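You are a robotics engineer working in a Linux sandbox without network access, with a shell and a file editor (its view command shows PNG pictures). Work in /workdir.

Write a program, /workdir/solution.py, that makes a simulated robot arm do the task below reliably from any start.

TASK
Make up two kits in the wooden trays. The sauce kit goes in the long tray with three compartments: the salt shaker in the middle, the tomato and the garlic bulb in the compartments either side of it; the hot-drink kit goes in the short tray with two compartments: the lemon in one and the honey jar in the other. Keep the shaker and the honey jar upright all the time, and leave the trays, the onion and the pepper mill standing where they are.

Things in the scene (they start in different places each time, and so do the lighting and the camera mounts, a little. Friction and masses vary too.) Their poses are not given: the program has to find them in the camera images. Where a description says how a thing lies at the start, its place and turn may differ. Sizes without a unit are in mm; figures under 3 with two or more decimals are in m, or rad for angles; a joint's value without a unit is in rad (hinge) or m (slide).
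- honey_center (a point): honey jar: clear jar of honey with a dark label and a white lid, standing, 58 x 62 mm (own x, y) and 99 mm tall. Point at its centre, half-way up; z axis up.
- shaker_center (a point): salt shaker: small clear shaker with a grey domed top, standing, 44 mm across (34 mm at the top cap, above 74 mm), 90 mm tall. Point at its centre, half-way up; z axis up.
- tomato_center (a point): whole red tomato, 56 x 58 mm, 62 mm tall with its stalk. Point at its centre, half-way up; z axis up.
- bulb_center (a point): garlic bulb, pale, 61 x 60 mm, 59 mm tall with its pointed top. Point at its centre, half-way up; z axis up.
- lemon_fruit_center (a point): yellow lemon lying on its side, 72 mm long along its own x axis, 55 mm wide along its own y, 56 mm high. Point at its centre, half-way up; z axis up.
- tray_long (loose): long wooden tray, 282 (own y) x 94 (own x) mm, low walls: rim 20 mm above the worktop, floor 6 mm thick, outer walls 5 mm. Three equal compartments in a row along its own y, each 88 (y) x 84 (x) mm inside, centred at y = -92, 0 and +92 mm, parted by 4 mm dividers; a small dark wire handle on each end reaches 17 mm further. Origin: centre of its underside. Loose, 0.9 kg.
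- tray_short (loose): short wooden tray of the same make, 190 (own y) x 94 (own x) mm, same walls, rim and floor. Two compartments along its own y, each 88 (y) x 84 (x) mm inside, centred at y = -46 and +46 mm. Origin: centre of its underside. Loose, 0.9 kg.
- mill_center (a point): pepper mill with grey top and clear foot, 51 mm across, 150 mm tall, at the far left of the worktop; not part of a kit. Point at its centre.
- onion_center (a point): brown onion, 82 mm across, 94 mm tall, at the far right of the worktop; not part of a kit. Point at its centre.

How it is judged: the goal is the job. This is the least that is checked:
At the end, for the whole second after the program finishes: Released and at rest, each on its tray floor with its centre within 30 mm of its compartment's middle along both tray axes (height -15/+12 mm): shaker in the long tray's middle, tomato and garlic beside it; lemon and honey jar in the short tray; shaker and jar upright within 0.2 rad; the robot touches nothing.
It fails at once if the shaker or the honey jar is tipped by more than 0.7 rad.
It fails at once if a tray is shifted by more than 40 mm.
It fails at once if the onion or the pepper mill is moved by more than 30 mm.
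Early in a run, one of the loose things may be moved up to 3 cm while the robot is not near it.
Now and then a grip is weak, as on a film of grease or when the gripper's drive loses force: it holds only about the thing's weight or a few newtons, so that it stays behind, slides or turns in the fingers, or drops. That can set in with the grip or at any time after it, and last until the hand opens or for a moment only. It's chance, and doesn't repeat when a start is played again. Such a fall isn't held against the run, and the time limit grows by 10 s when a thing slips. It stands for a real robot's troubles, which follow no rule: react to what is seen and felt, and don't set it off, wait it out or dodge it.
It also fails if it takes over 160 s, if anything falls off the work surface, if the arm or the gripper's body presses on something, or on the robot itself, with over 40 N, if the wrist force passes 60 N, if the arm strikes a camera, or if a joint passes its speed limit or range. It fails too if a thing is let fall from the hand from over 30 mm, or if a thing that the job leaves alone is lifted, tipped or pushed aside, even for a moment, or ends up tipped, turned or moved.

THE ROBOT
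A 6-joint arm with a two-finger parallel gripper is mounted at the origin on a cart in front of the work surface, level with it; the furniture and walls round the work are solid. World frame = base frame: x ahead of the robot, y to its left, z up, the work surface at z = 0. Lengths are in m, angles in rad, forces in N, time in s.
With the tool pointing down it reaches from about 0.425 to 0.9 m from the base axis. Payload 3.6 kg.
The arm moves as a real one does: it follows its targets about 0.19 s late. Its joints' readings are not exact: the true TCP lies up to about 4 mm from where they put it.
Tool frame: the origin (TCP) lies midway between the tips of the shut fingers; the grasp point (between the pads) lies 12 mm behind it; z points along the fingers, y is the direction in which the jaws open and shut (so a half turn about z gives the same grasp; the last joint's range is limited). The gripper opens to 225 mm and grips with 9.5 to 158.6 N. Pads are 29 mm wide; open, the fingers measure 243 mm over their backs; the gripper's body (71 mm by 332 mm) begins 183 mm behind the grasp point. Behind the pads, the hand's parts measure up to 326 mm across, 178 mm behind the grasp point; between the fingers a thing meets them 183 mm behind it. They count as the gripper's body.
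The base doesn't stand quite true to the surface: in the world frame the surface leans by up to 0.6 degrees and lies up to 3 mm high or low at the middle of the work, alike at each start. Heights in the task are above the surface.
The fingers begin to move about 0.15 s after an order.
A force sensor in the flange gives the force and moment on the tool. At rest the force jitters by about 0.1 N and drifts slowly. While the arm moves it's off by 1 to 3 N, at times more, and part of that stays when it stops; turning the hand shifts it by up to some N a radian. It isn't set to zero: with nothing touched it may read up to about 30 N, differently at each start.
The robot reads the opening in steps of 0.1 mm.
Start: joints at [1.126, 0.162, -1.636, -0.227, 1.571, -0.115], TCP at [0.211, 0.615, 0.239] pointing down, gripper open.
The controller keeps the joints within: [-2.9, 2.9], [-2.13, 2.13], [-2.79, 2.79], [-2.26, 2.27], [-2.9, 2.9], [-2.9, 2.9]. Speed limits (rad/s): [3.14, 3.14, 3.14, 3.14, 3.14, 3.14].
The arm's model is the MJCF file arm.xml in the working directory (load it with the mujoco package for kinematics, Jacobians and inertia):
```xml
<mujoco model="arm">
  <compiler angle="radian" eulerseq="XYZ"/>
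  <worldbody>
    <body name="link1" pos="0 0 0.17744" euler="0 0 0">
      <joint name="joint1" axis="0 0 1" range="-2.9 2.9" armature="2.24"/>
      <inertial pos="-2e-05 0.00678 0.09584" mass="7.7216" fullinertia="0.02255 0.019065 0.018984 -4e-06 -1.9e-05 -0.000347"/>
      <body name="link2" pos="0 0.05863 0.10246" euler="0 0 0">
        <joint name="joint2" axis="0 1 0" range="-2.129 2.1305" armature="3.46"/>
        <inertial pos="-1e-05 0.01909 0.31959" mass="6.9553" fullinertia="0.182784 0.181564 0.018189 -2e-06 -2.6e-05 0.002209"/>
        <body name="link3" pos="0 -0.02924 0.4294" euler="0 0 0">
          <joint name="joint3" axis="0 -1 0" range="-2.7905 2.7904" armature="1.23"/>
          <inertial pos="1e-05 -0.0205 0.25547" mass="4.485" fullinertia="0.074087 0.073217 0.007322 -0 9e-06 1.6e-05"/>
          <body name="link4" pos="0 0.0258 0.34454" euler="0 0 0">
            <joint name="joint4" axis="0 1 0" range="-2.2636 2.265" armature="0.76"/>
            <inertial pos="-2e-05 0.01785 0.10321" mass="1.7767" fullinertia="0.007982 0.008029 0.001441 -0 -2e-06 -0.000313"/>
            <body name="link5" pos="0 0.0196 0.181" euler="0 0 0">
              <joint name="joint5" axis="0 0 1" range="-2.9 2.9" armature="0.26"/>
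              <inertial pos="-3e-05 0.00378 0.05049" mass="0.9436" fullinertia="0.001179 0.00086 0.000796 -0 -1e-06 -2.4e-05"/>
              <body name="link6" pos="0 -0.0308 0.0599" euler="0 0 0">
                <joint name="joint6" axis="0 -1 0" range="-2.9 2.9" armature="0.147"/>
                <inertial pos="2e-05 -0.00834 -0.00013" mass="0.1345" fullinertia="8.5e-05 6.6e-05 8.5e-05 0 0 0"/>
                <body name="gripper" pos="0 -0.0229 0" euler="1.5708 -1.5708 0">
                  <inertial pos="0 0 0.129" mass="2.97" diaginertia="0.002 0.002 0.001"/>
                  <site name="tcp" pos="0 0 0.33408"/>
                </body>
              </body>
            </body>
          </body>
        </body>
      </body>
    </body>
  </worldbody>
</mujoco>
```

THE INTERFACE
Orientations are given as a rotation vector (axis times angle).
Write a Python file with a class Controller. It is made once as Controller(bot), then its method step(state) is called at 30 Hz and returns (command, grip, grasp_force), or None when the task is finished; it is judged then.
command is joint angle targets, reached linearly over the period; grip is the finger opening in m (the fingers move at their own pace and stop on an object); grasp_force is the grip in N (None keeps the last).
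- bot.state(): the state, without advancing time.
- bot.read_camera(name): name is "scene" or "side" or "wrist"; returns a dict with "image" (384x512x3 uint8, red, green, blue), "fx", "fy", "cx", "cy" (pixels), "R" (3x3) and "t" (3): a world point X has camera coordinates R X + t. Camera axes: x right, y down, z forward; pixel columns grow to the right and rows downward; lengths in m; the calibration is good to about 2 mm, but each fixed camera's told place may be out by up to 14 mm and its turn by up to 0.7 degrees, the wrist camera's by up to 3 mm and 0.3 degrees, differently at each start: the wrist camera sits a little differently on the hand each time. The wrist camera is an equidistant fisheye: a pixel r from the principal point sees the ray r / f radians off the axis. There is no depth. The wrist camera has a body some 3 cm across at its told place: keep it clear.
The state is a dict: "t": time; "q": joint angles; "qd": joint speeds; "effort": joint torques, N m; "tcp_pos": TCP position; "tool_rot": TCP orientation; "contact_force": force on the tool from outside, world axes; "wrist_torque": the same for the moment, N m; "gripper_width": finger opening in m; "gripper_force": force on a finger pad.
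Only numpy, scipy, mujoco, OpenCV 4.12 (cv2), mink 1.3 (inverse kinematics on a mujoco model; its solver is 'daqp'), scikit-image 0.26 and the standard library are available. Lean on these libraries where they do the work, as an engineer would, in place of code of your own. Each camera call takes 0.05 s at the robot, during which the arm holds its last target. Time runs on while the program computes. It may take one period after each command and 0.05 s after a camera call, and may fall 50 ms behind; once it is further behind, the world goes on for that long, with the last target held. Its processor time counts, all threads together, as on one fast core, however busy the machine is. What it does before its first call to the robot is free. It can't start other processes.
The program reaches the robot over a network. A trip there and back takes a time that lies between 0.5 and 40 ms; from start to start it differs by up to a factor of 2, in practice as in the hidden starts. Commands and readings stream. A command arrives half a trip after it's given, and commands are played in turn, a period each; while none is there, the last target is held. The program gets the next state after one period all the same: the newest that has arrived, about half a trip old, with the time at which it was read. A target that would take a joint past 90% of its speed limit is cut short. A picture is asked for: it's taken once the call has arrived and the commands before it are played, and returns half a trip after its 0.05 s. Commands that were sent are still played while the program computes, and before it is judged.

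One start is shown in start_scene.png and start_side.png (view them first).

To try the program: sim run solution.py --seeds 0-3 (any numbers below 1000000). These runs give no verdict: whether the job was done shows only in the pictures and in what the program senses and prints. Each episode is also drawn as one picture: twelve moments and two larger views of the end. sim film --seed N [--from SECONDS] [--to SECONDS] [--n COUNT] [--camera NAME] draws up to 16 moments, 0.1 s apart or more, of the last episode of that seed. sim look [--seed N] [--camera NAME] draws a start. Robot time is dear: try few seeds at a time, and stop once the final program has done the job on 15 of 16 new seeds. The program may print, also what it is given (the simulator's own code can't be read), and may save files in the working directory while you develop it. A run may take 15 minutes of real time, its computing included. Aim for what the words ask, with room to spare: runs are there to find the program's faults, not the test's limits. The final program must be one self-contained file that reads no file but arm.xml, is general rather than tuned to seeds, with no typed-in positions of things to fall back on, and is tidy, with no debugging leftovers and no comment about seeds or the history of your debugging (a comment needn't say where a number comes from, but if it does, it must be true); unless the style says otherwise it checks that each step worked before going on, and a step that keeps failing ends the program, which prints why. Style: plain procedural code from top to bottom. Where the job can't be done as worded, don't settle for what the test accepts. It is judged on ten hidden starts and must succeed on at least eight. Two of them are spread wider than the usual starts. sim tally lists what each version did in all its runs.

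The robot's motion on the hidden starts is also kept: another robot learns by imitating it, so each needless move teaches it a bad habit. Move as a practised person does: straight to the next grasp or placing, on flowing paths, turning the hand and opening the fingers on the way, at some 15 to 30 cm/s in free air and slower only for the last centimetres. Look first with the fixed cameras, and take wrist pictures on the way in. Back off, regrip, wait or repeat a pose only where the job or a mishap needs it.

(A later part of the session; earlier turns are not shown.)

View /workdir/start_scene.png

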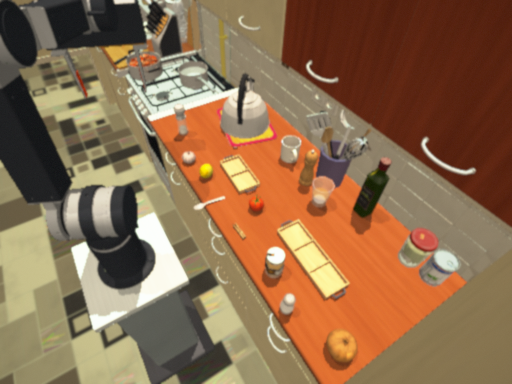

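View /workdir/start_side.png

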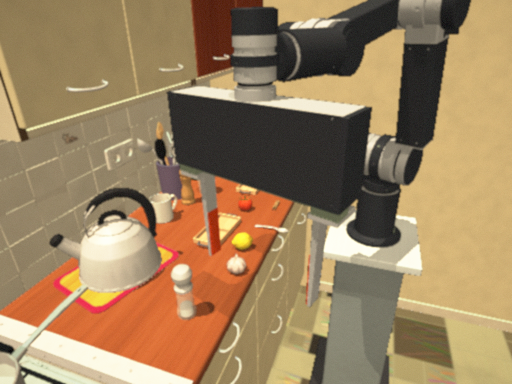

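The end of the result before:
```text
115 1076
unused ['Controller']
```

```bash
cd /workdir && export OMP_NUM_THREADS=1; (python dev/stress.py 0 0 0 40 & python dev/stress.py 100 1 0 40 & python dev/stress.py 200 1 0 40 & python dev/stress.py 300 1 1 40 & wait)
```

```text
['200', '1', '0', '40'] mean/max time 28.8 33.5 cpu 0.164 detours 27 bad 0
['0', '0', '0', '40'] mean/max time 28.6 35.9 cpu 0.163 detours 24 bad 0
['100', '1', '0', '40'] mean/max time 29.7 34.0 cpu 0.178 detours 25 bad 0
310 1 27.666666666666668 {'cab': 23, 'wall': 87, 'wrist': 12, 'fing': (17, 'shaker', 469), 'load': (4, 'shaker', 'long tray', 619), 'kettle': 62, 'drop': 2} qd 0.9 q6 1.3 'The shaker slipped out of the fingers.\nBoth kits are made up.\n'
311 1 27.9 {'cab': 32, 'wall': 58, 'wrist': 15, 'fing': (-3, 'garlic', 654), 'load': (23, 'shaker', 'tomato', 533), 'kettle': 56, 'drop': 2} qd 1.1 q6 0.9 'The garlic slipped out of the fingers.\nBoth kits are made up.\n'
['300', '1', '1', '40'] mean/max time 33.8 40.7 cpu 0.170 detours 29 bad 2
```

```bash
cd /workdir && md5sum solution.py && sim run solution.py --seeds 100-103
```

```text
99cd4e741f9581364d3482f4671de73a  solution.py
seed 100: ran (30.79 s, 0.23 s of it while the program computed)
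  peaks (forces smoothed over 0.04 s; joint_speed as a share of its limit): {'wrist_N': 7.31, 'joint_speed': 0.36}
  printed:
    Both kits are made up.
seed 101: ran (28.77 s, 0.31 s of it while the program computed)
  peaks (forces smoothed over 0.04 s; joint_speed as a share of its limit): {'wrist_N': 8.35, 'joint_speed': 0.28}
  printed:
    Both kits are made up.
seed 102: ran (34.63 s, 0.29 s of it while the program computed)
  peaks (forces smoothed over 0.04 s; joint_speed as a share of its limit): {'wrist_N': 7.12, 'joint_speed': 0.39}
  printed:
    The tomato slipped out of the fingers.
    The grip on the tomato is weak.
    Both kits are made up.
seed 103: ran (27.23 s, 0.27 s of it while the program computed)
  peaks (forces smoothed over 0.04 s; joint_speed as a share of its limit): {'wrist_N': 11.16, 'joint_speed': 0.36}
  printed:
    Both kits are made up.
seed 100 drawn, picture: /workdir/pics/film_66_100.png
seed 101 drawn, picture: /workdir/pics/film_66_101.png
seed 102 drawn, picture: /workdir/pics/film_66_102.png
seed 103 drawn, picture: /workdir/pics/film_66_103.png
4 run
```

View /workdir/pics/film_66_102.png

```bash
cd /workdir && sim tally | tail -2; python -c "
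import cv2;print(cv2.imread('pics/film_66_100.png').shape)"
```

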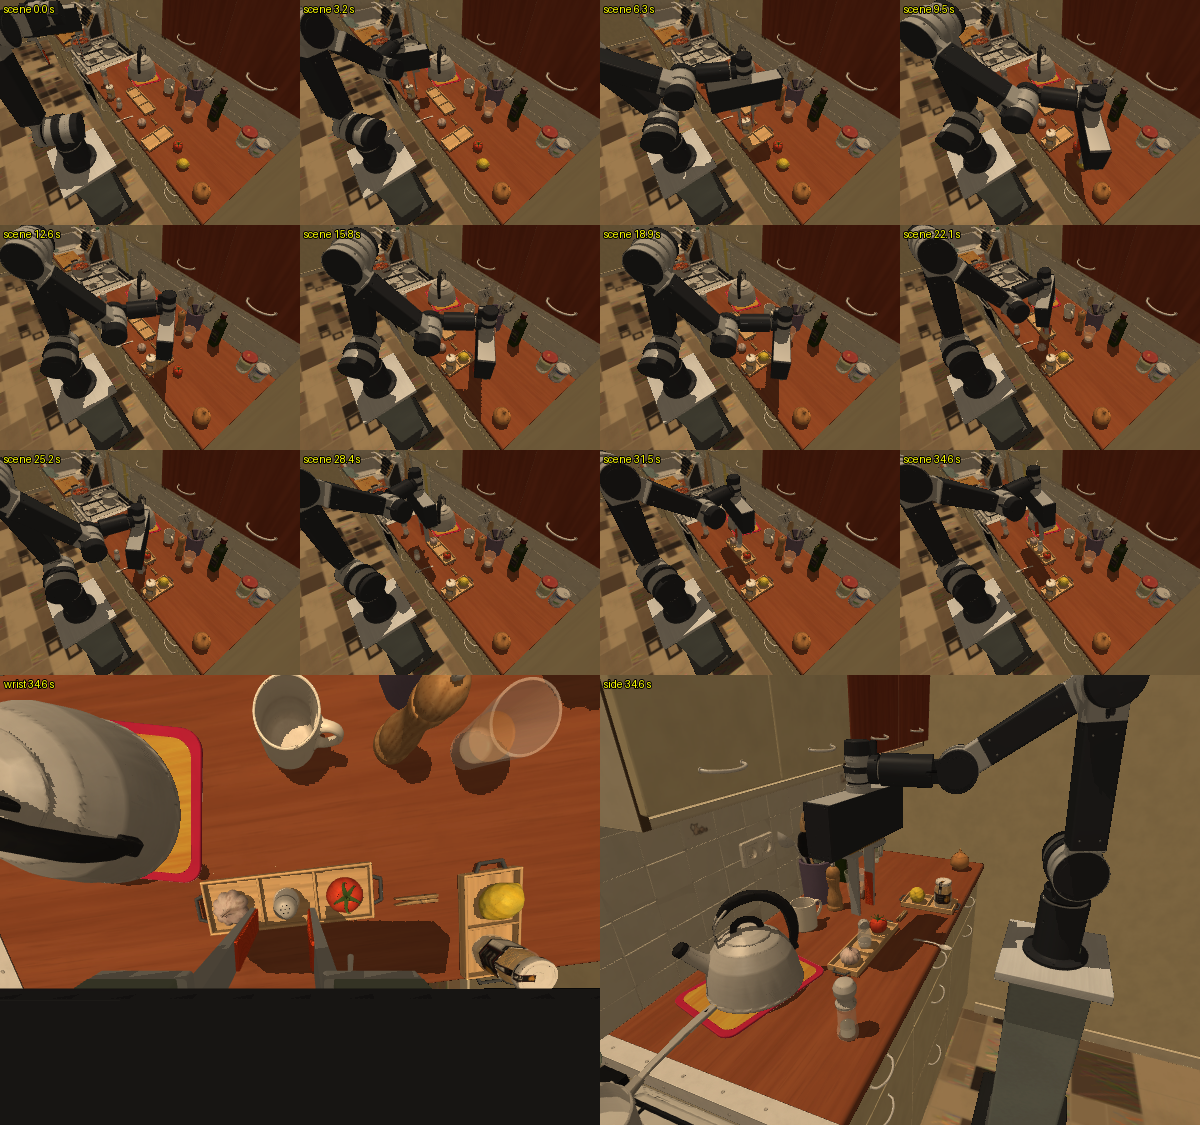

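```text
version 11, dev/logged.py: 4 runs, on seeds 30-33; peak wrist force 9 N, highest fall 2 mm, largest shift of a thing to be left alone 0 mm
version 12, solution.py as it stands: 4 runs, on seeds 100-103; peak wrist force 11 N, highest fall 1 mm, largest shift of a thing to be left alone 0 mm
(1125, 1200, 3)
```

```bash
cd /workdir && sim run solution.py --seeds 104-107; cat > dev/ends.py <<'E'
import cv2,sys,glob,numpy as np,os
rows=[]
for s in sys.argv[1:]:
    f=max(glob.glob('pics/film_*_%s.png'%s),key=os.path.getmtime);im=cv2.imread(f)[675:].copy()
    cv2.putText(im,s,(20,420),0,1,(255,255,255),2);rows.append(im)
cv2.imwrite('dev/e.png',np.vstack(rows))
E
python dev/ends.py 100 101 103; cp dev/e.png dev/e0.png; python dev/ends.py 104 105 106 107
```

```text
seed 104: ran (31.27 s, 0.34 s of it while the program computed)
  peaks (forces smoothed over 0.04 s; joint_speed as a share of its limit): {'wrist_N': 7.57, 'joint_speed': 0.25}
  printed:
    Both kits are made up.
seed 105: ran (29.77 s, 0.3 s of it while the program computed)
  peaks (forces smoothed over 0.04 s; joint_speed as a share of its limit): {'wrist_N': 8.75, 'joint_speed': 0.35}
  printed:
    Both kits are made up.
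seed 106: ran (33.19 s, 0.36 s of it while the program computed)
  peaks (forces smoothed over 0.04 s; joint_speed as a share of its limit): {'wrist_N': 9.0, 'joint_speed': 0.44}
  printed:
    Both kits are made up.
seed 107: ran (31.9 s, 0.33 s of it while the program computed)
  peaks (forces smoothed over 0.04 s; joint_speed as a share of its limit): {'wrist_N': 7.11, 'joint_speed': 0.26}
  printed:
    Both kits are made up.
seed 104 drawn, picture: /workdir/pics/film_70_104.png
seed 105 drawn, picture: /workdir/pics/film_70_105.png
seed 106 drawn, picture: /workdir/pics/film_70_106.png
seed 107 drawn, picture: /workdir/pics/film_70_107.png
4 run
```

View /workdir/dev/e0.png

View /workdir/dev/e.png

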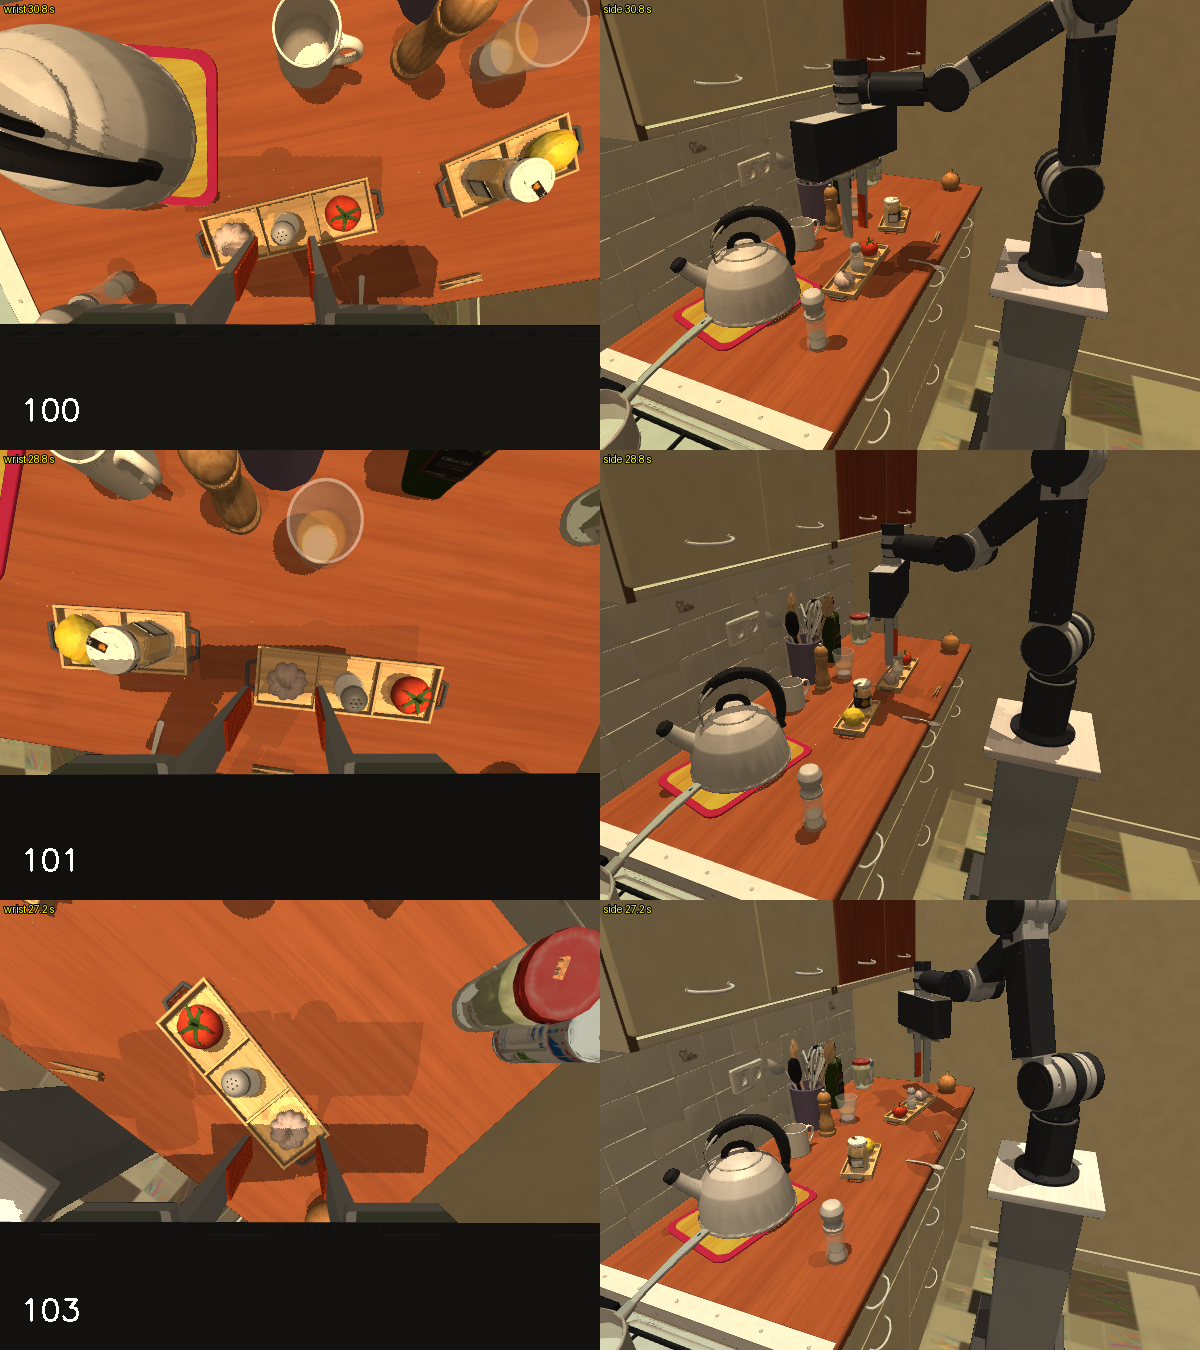

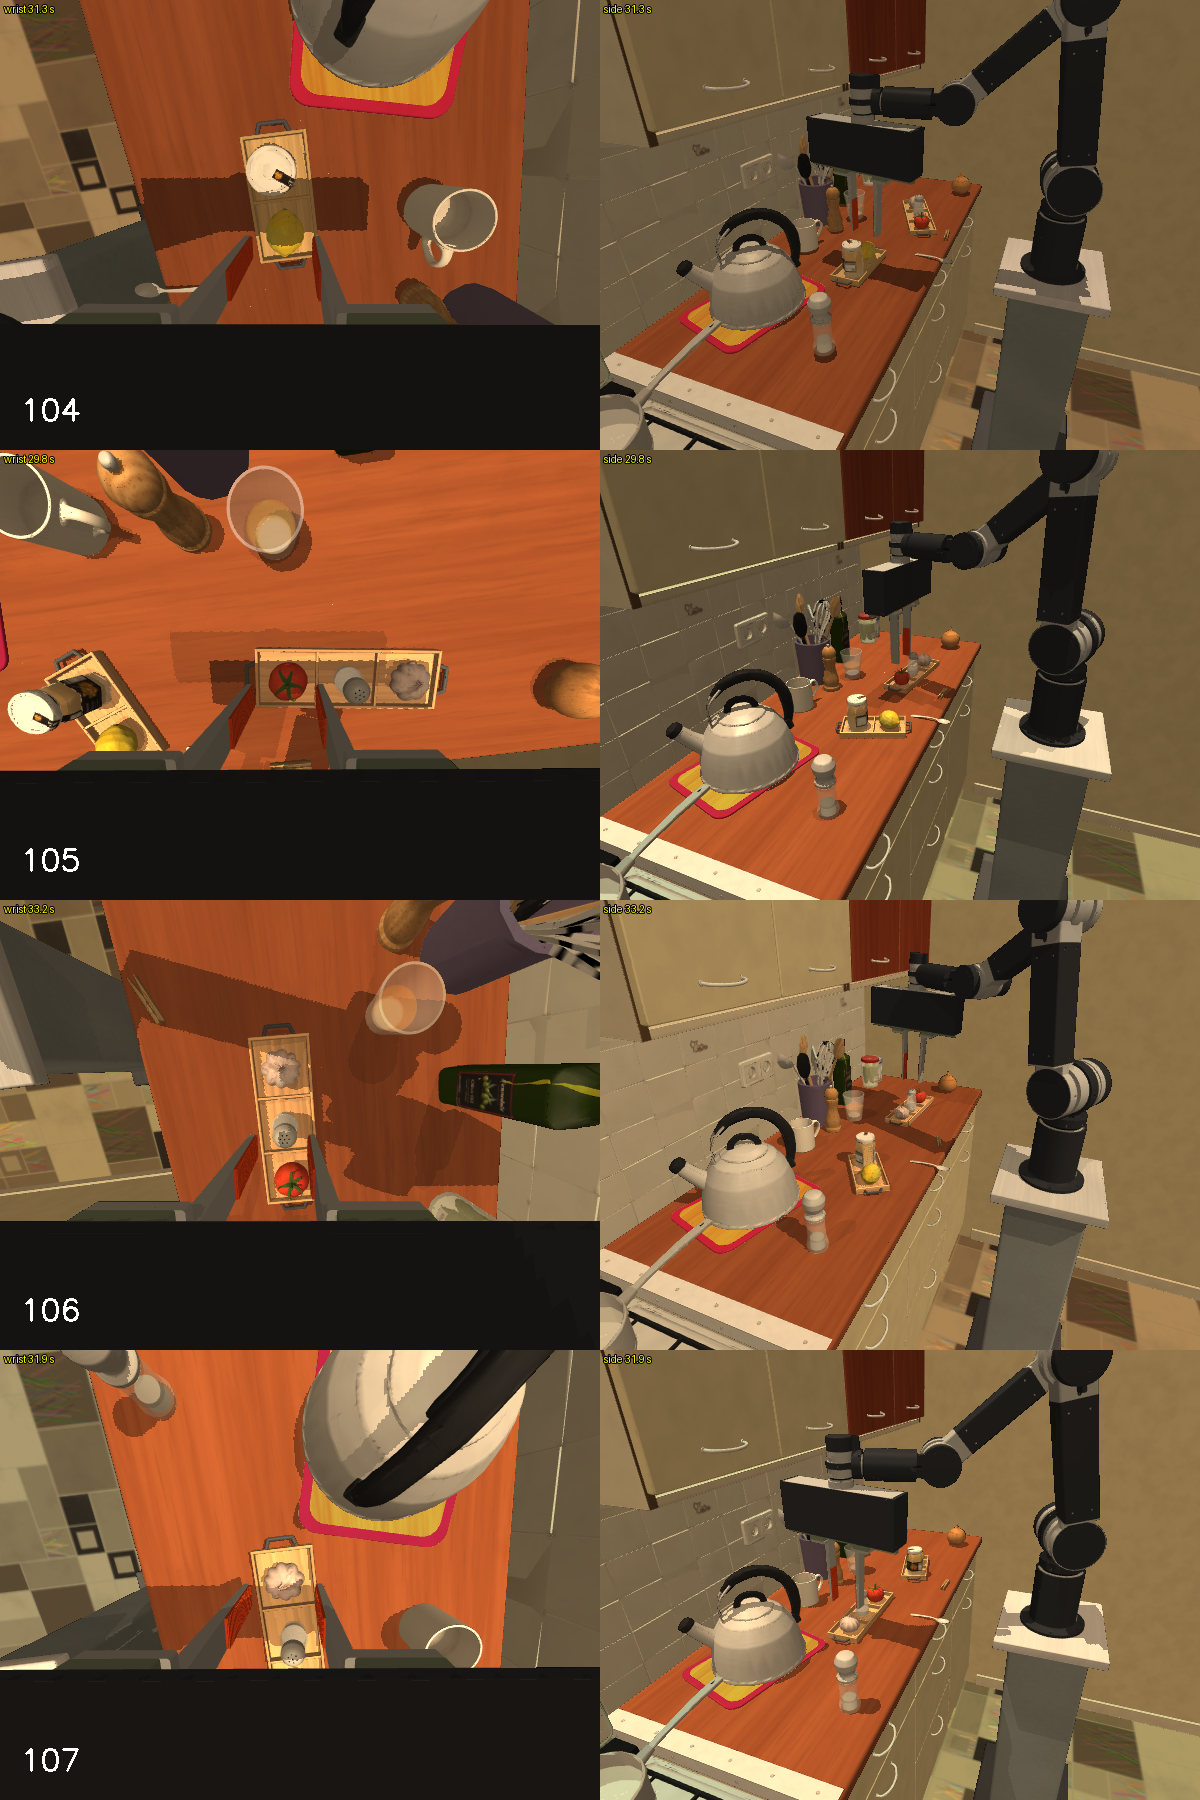

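```bash
cd /workdir && sim run solution.py --seeds 108-111; python dev/ends.py 108 109 110 111
```

```text
seed 108: ran (31.42 s, 0.33 s of it while the program computed)
  peaks (forces smoothed over 0.04 s; joint_speed as a share of its limit): {'wrist_N': 8.1, 'joint_speed': 0.4}
  printed:
    Both kits are made up.
seed 109: ran (32.57 s, 0.32 s of it while the program computed)
  peaks (forces smoothed over 0.04 s; joint_speed as a share of its limit): {'wrist_N': 8.78, 'joint_speed': 0.27}
  printed:
    The grip on the tomato is weak.
    Both kits are made up.
seed 110: ran (29.65 s, 0.23 s of it while the program computed)
  peaks (forces smoothed over 0.04 s; joint_speed as a share of its limit): {'wrist_N': 24.96, 'joint_speed': 0.44}
  printed:
    Both kits are made up.
seed 111: ran (29.61 s, 0.38 s of it while the program computed)
  peaks (forces smoothed over 0.04 s; joint_speed as a share of its limit): {'wrist_N': 7.48, 'joint_speed': 0.44}
  printed:
    Both kits are made up.
seed 108 drawn, picture: /workdir/pics/film_74_108.png
seed 109 drawn, picture: /workdir/pics/film_74_109.png
seed 110 drawn, picture: /workdir/pics/film_74_110.png
seed 111 drawn, picture: /workdir/pics/film_74_111.png
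4 run
```

View /workdir/dev/e.png

View /workdir/pics/film_74_110.png

```bash
cd /workdir && sim tally | tail -1
```

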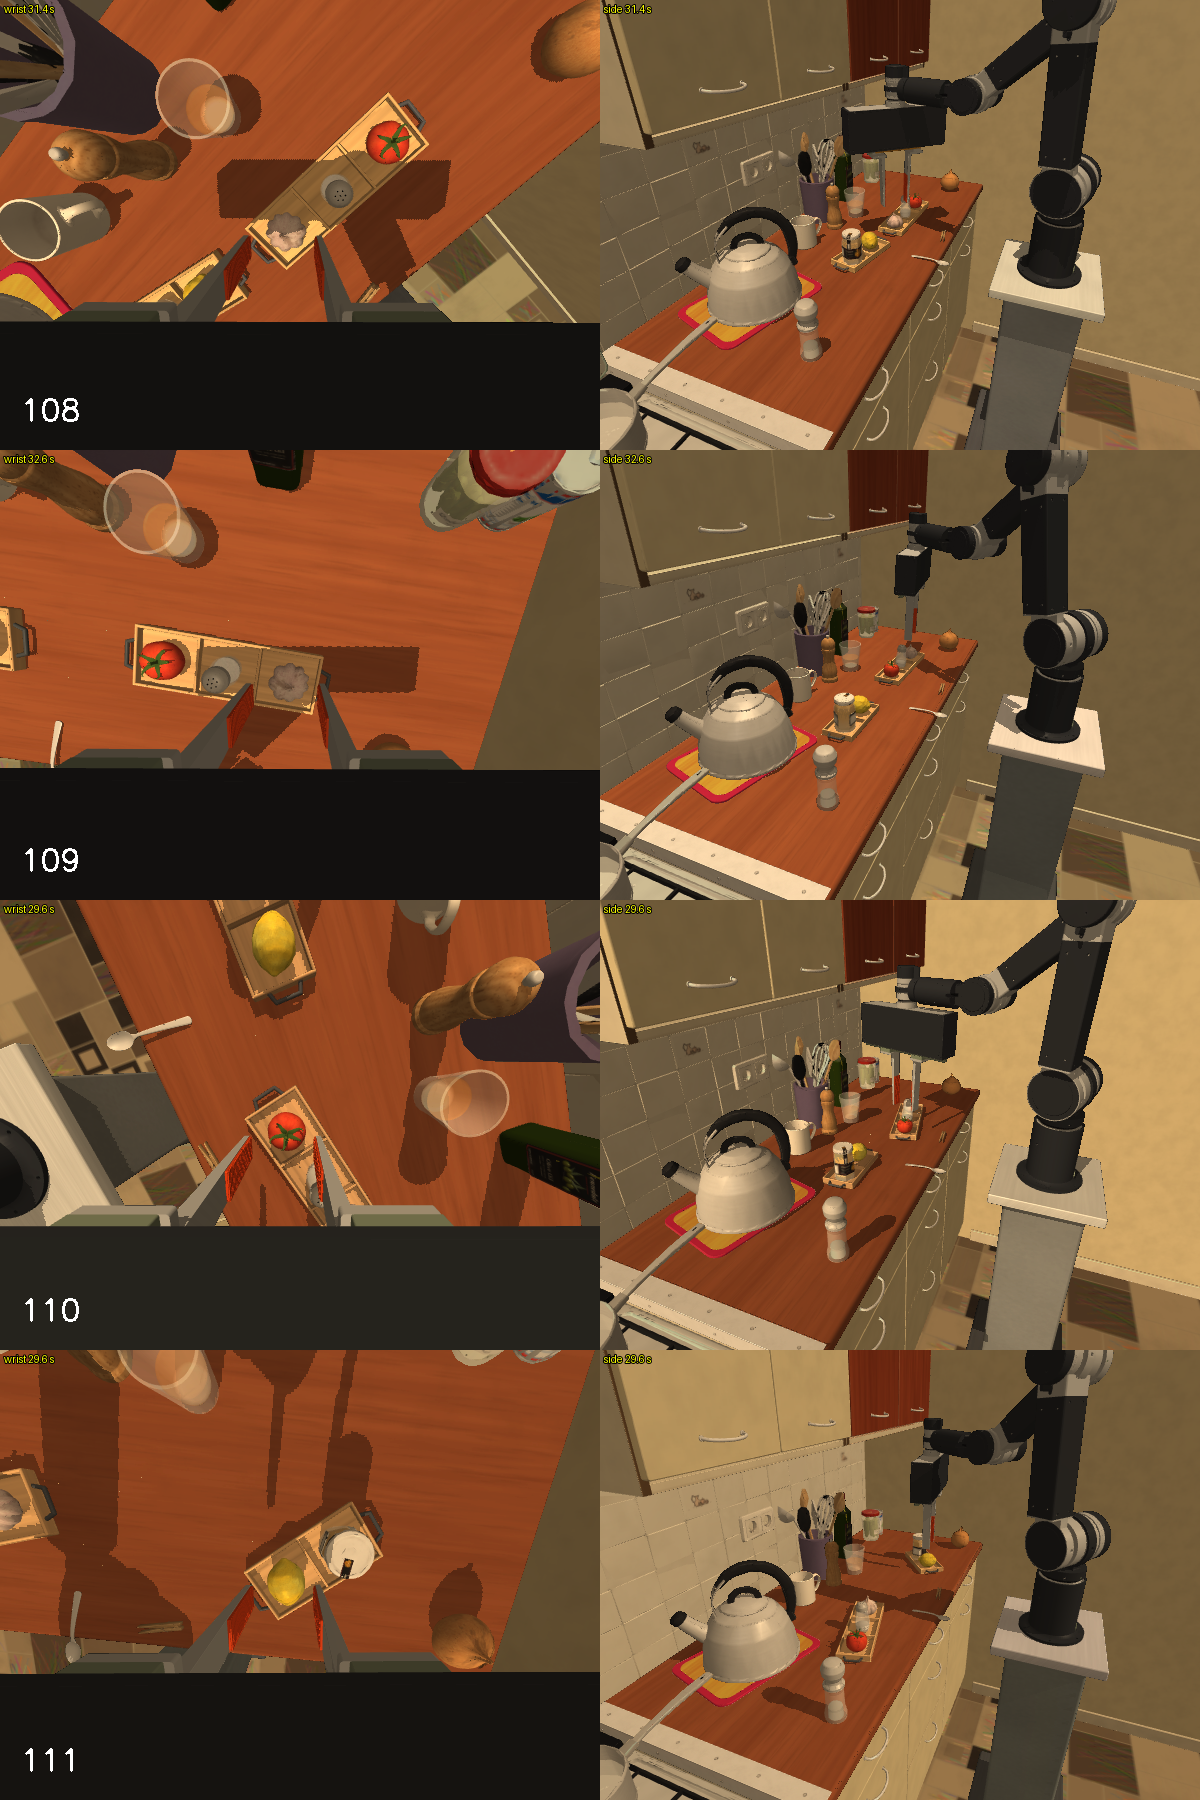

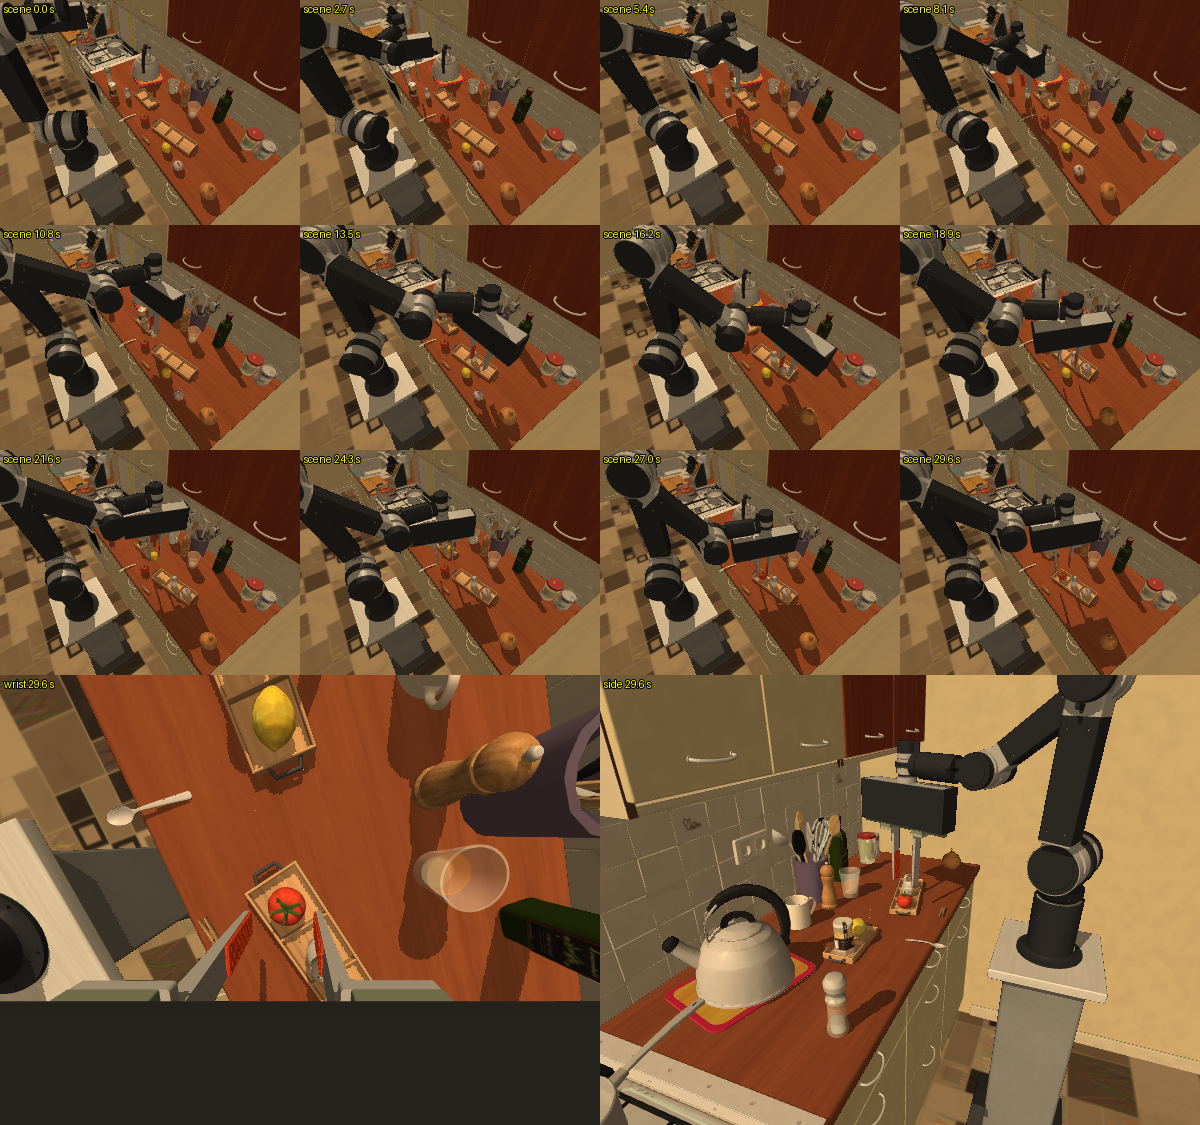

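```text
version 12, solution.py as it stands: 12 runs, on seeds 100-111; peak wrist force 25 N, highest fall 1 mm, largest shift of a thing to be left alone 0 mm
```

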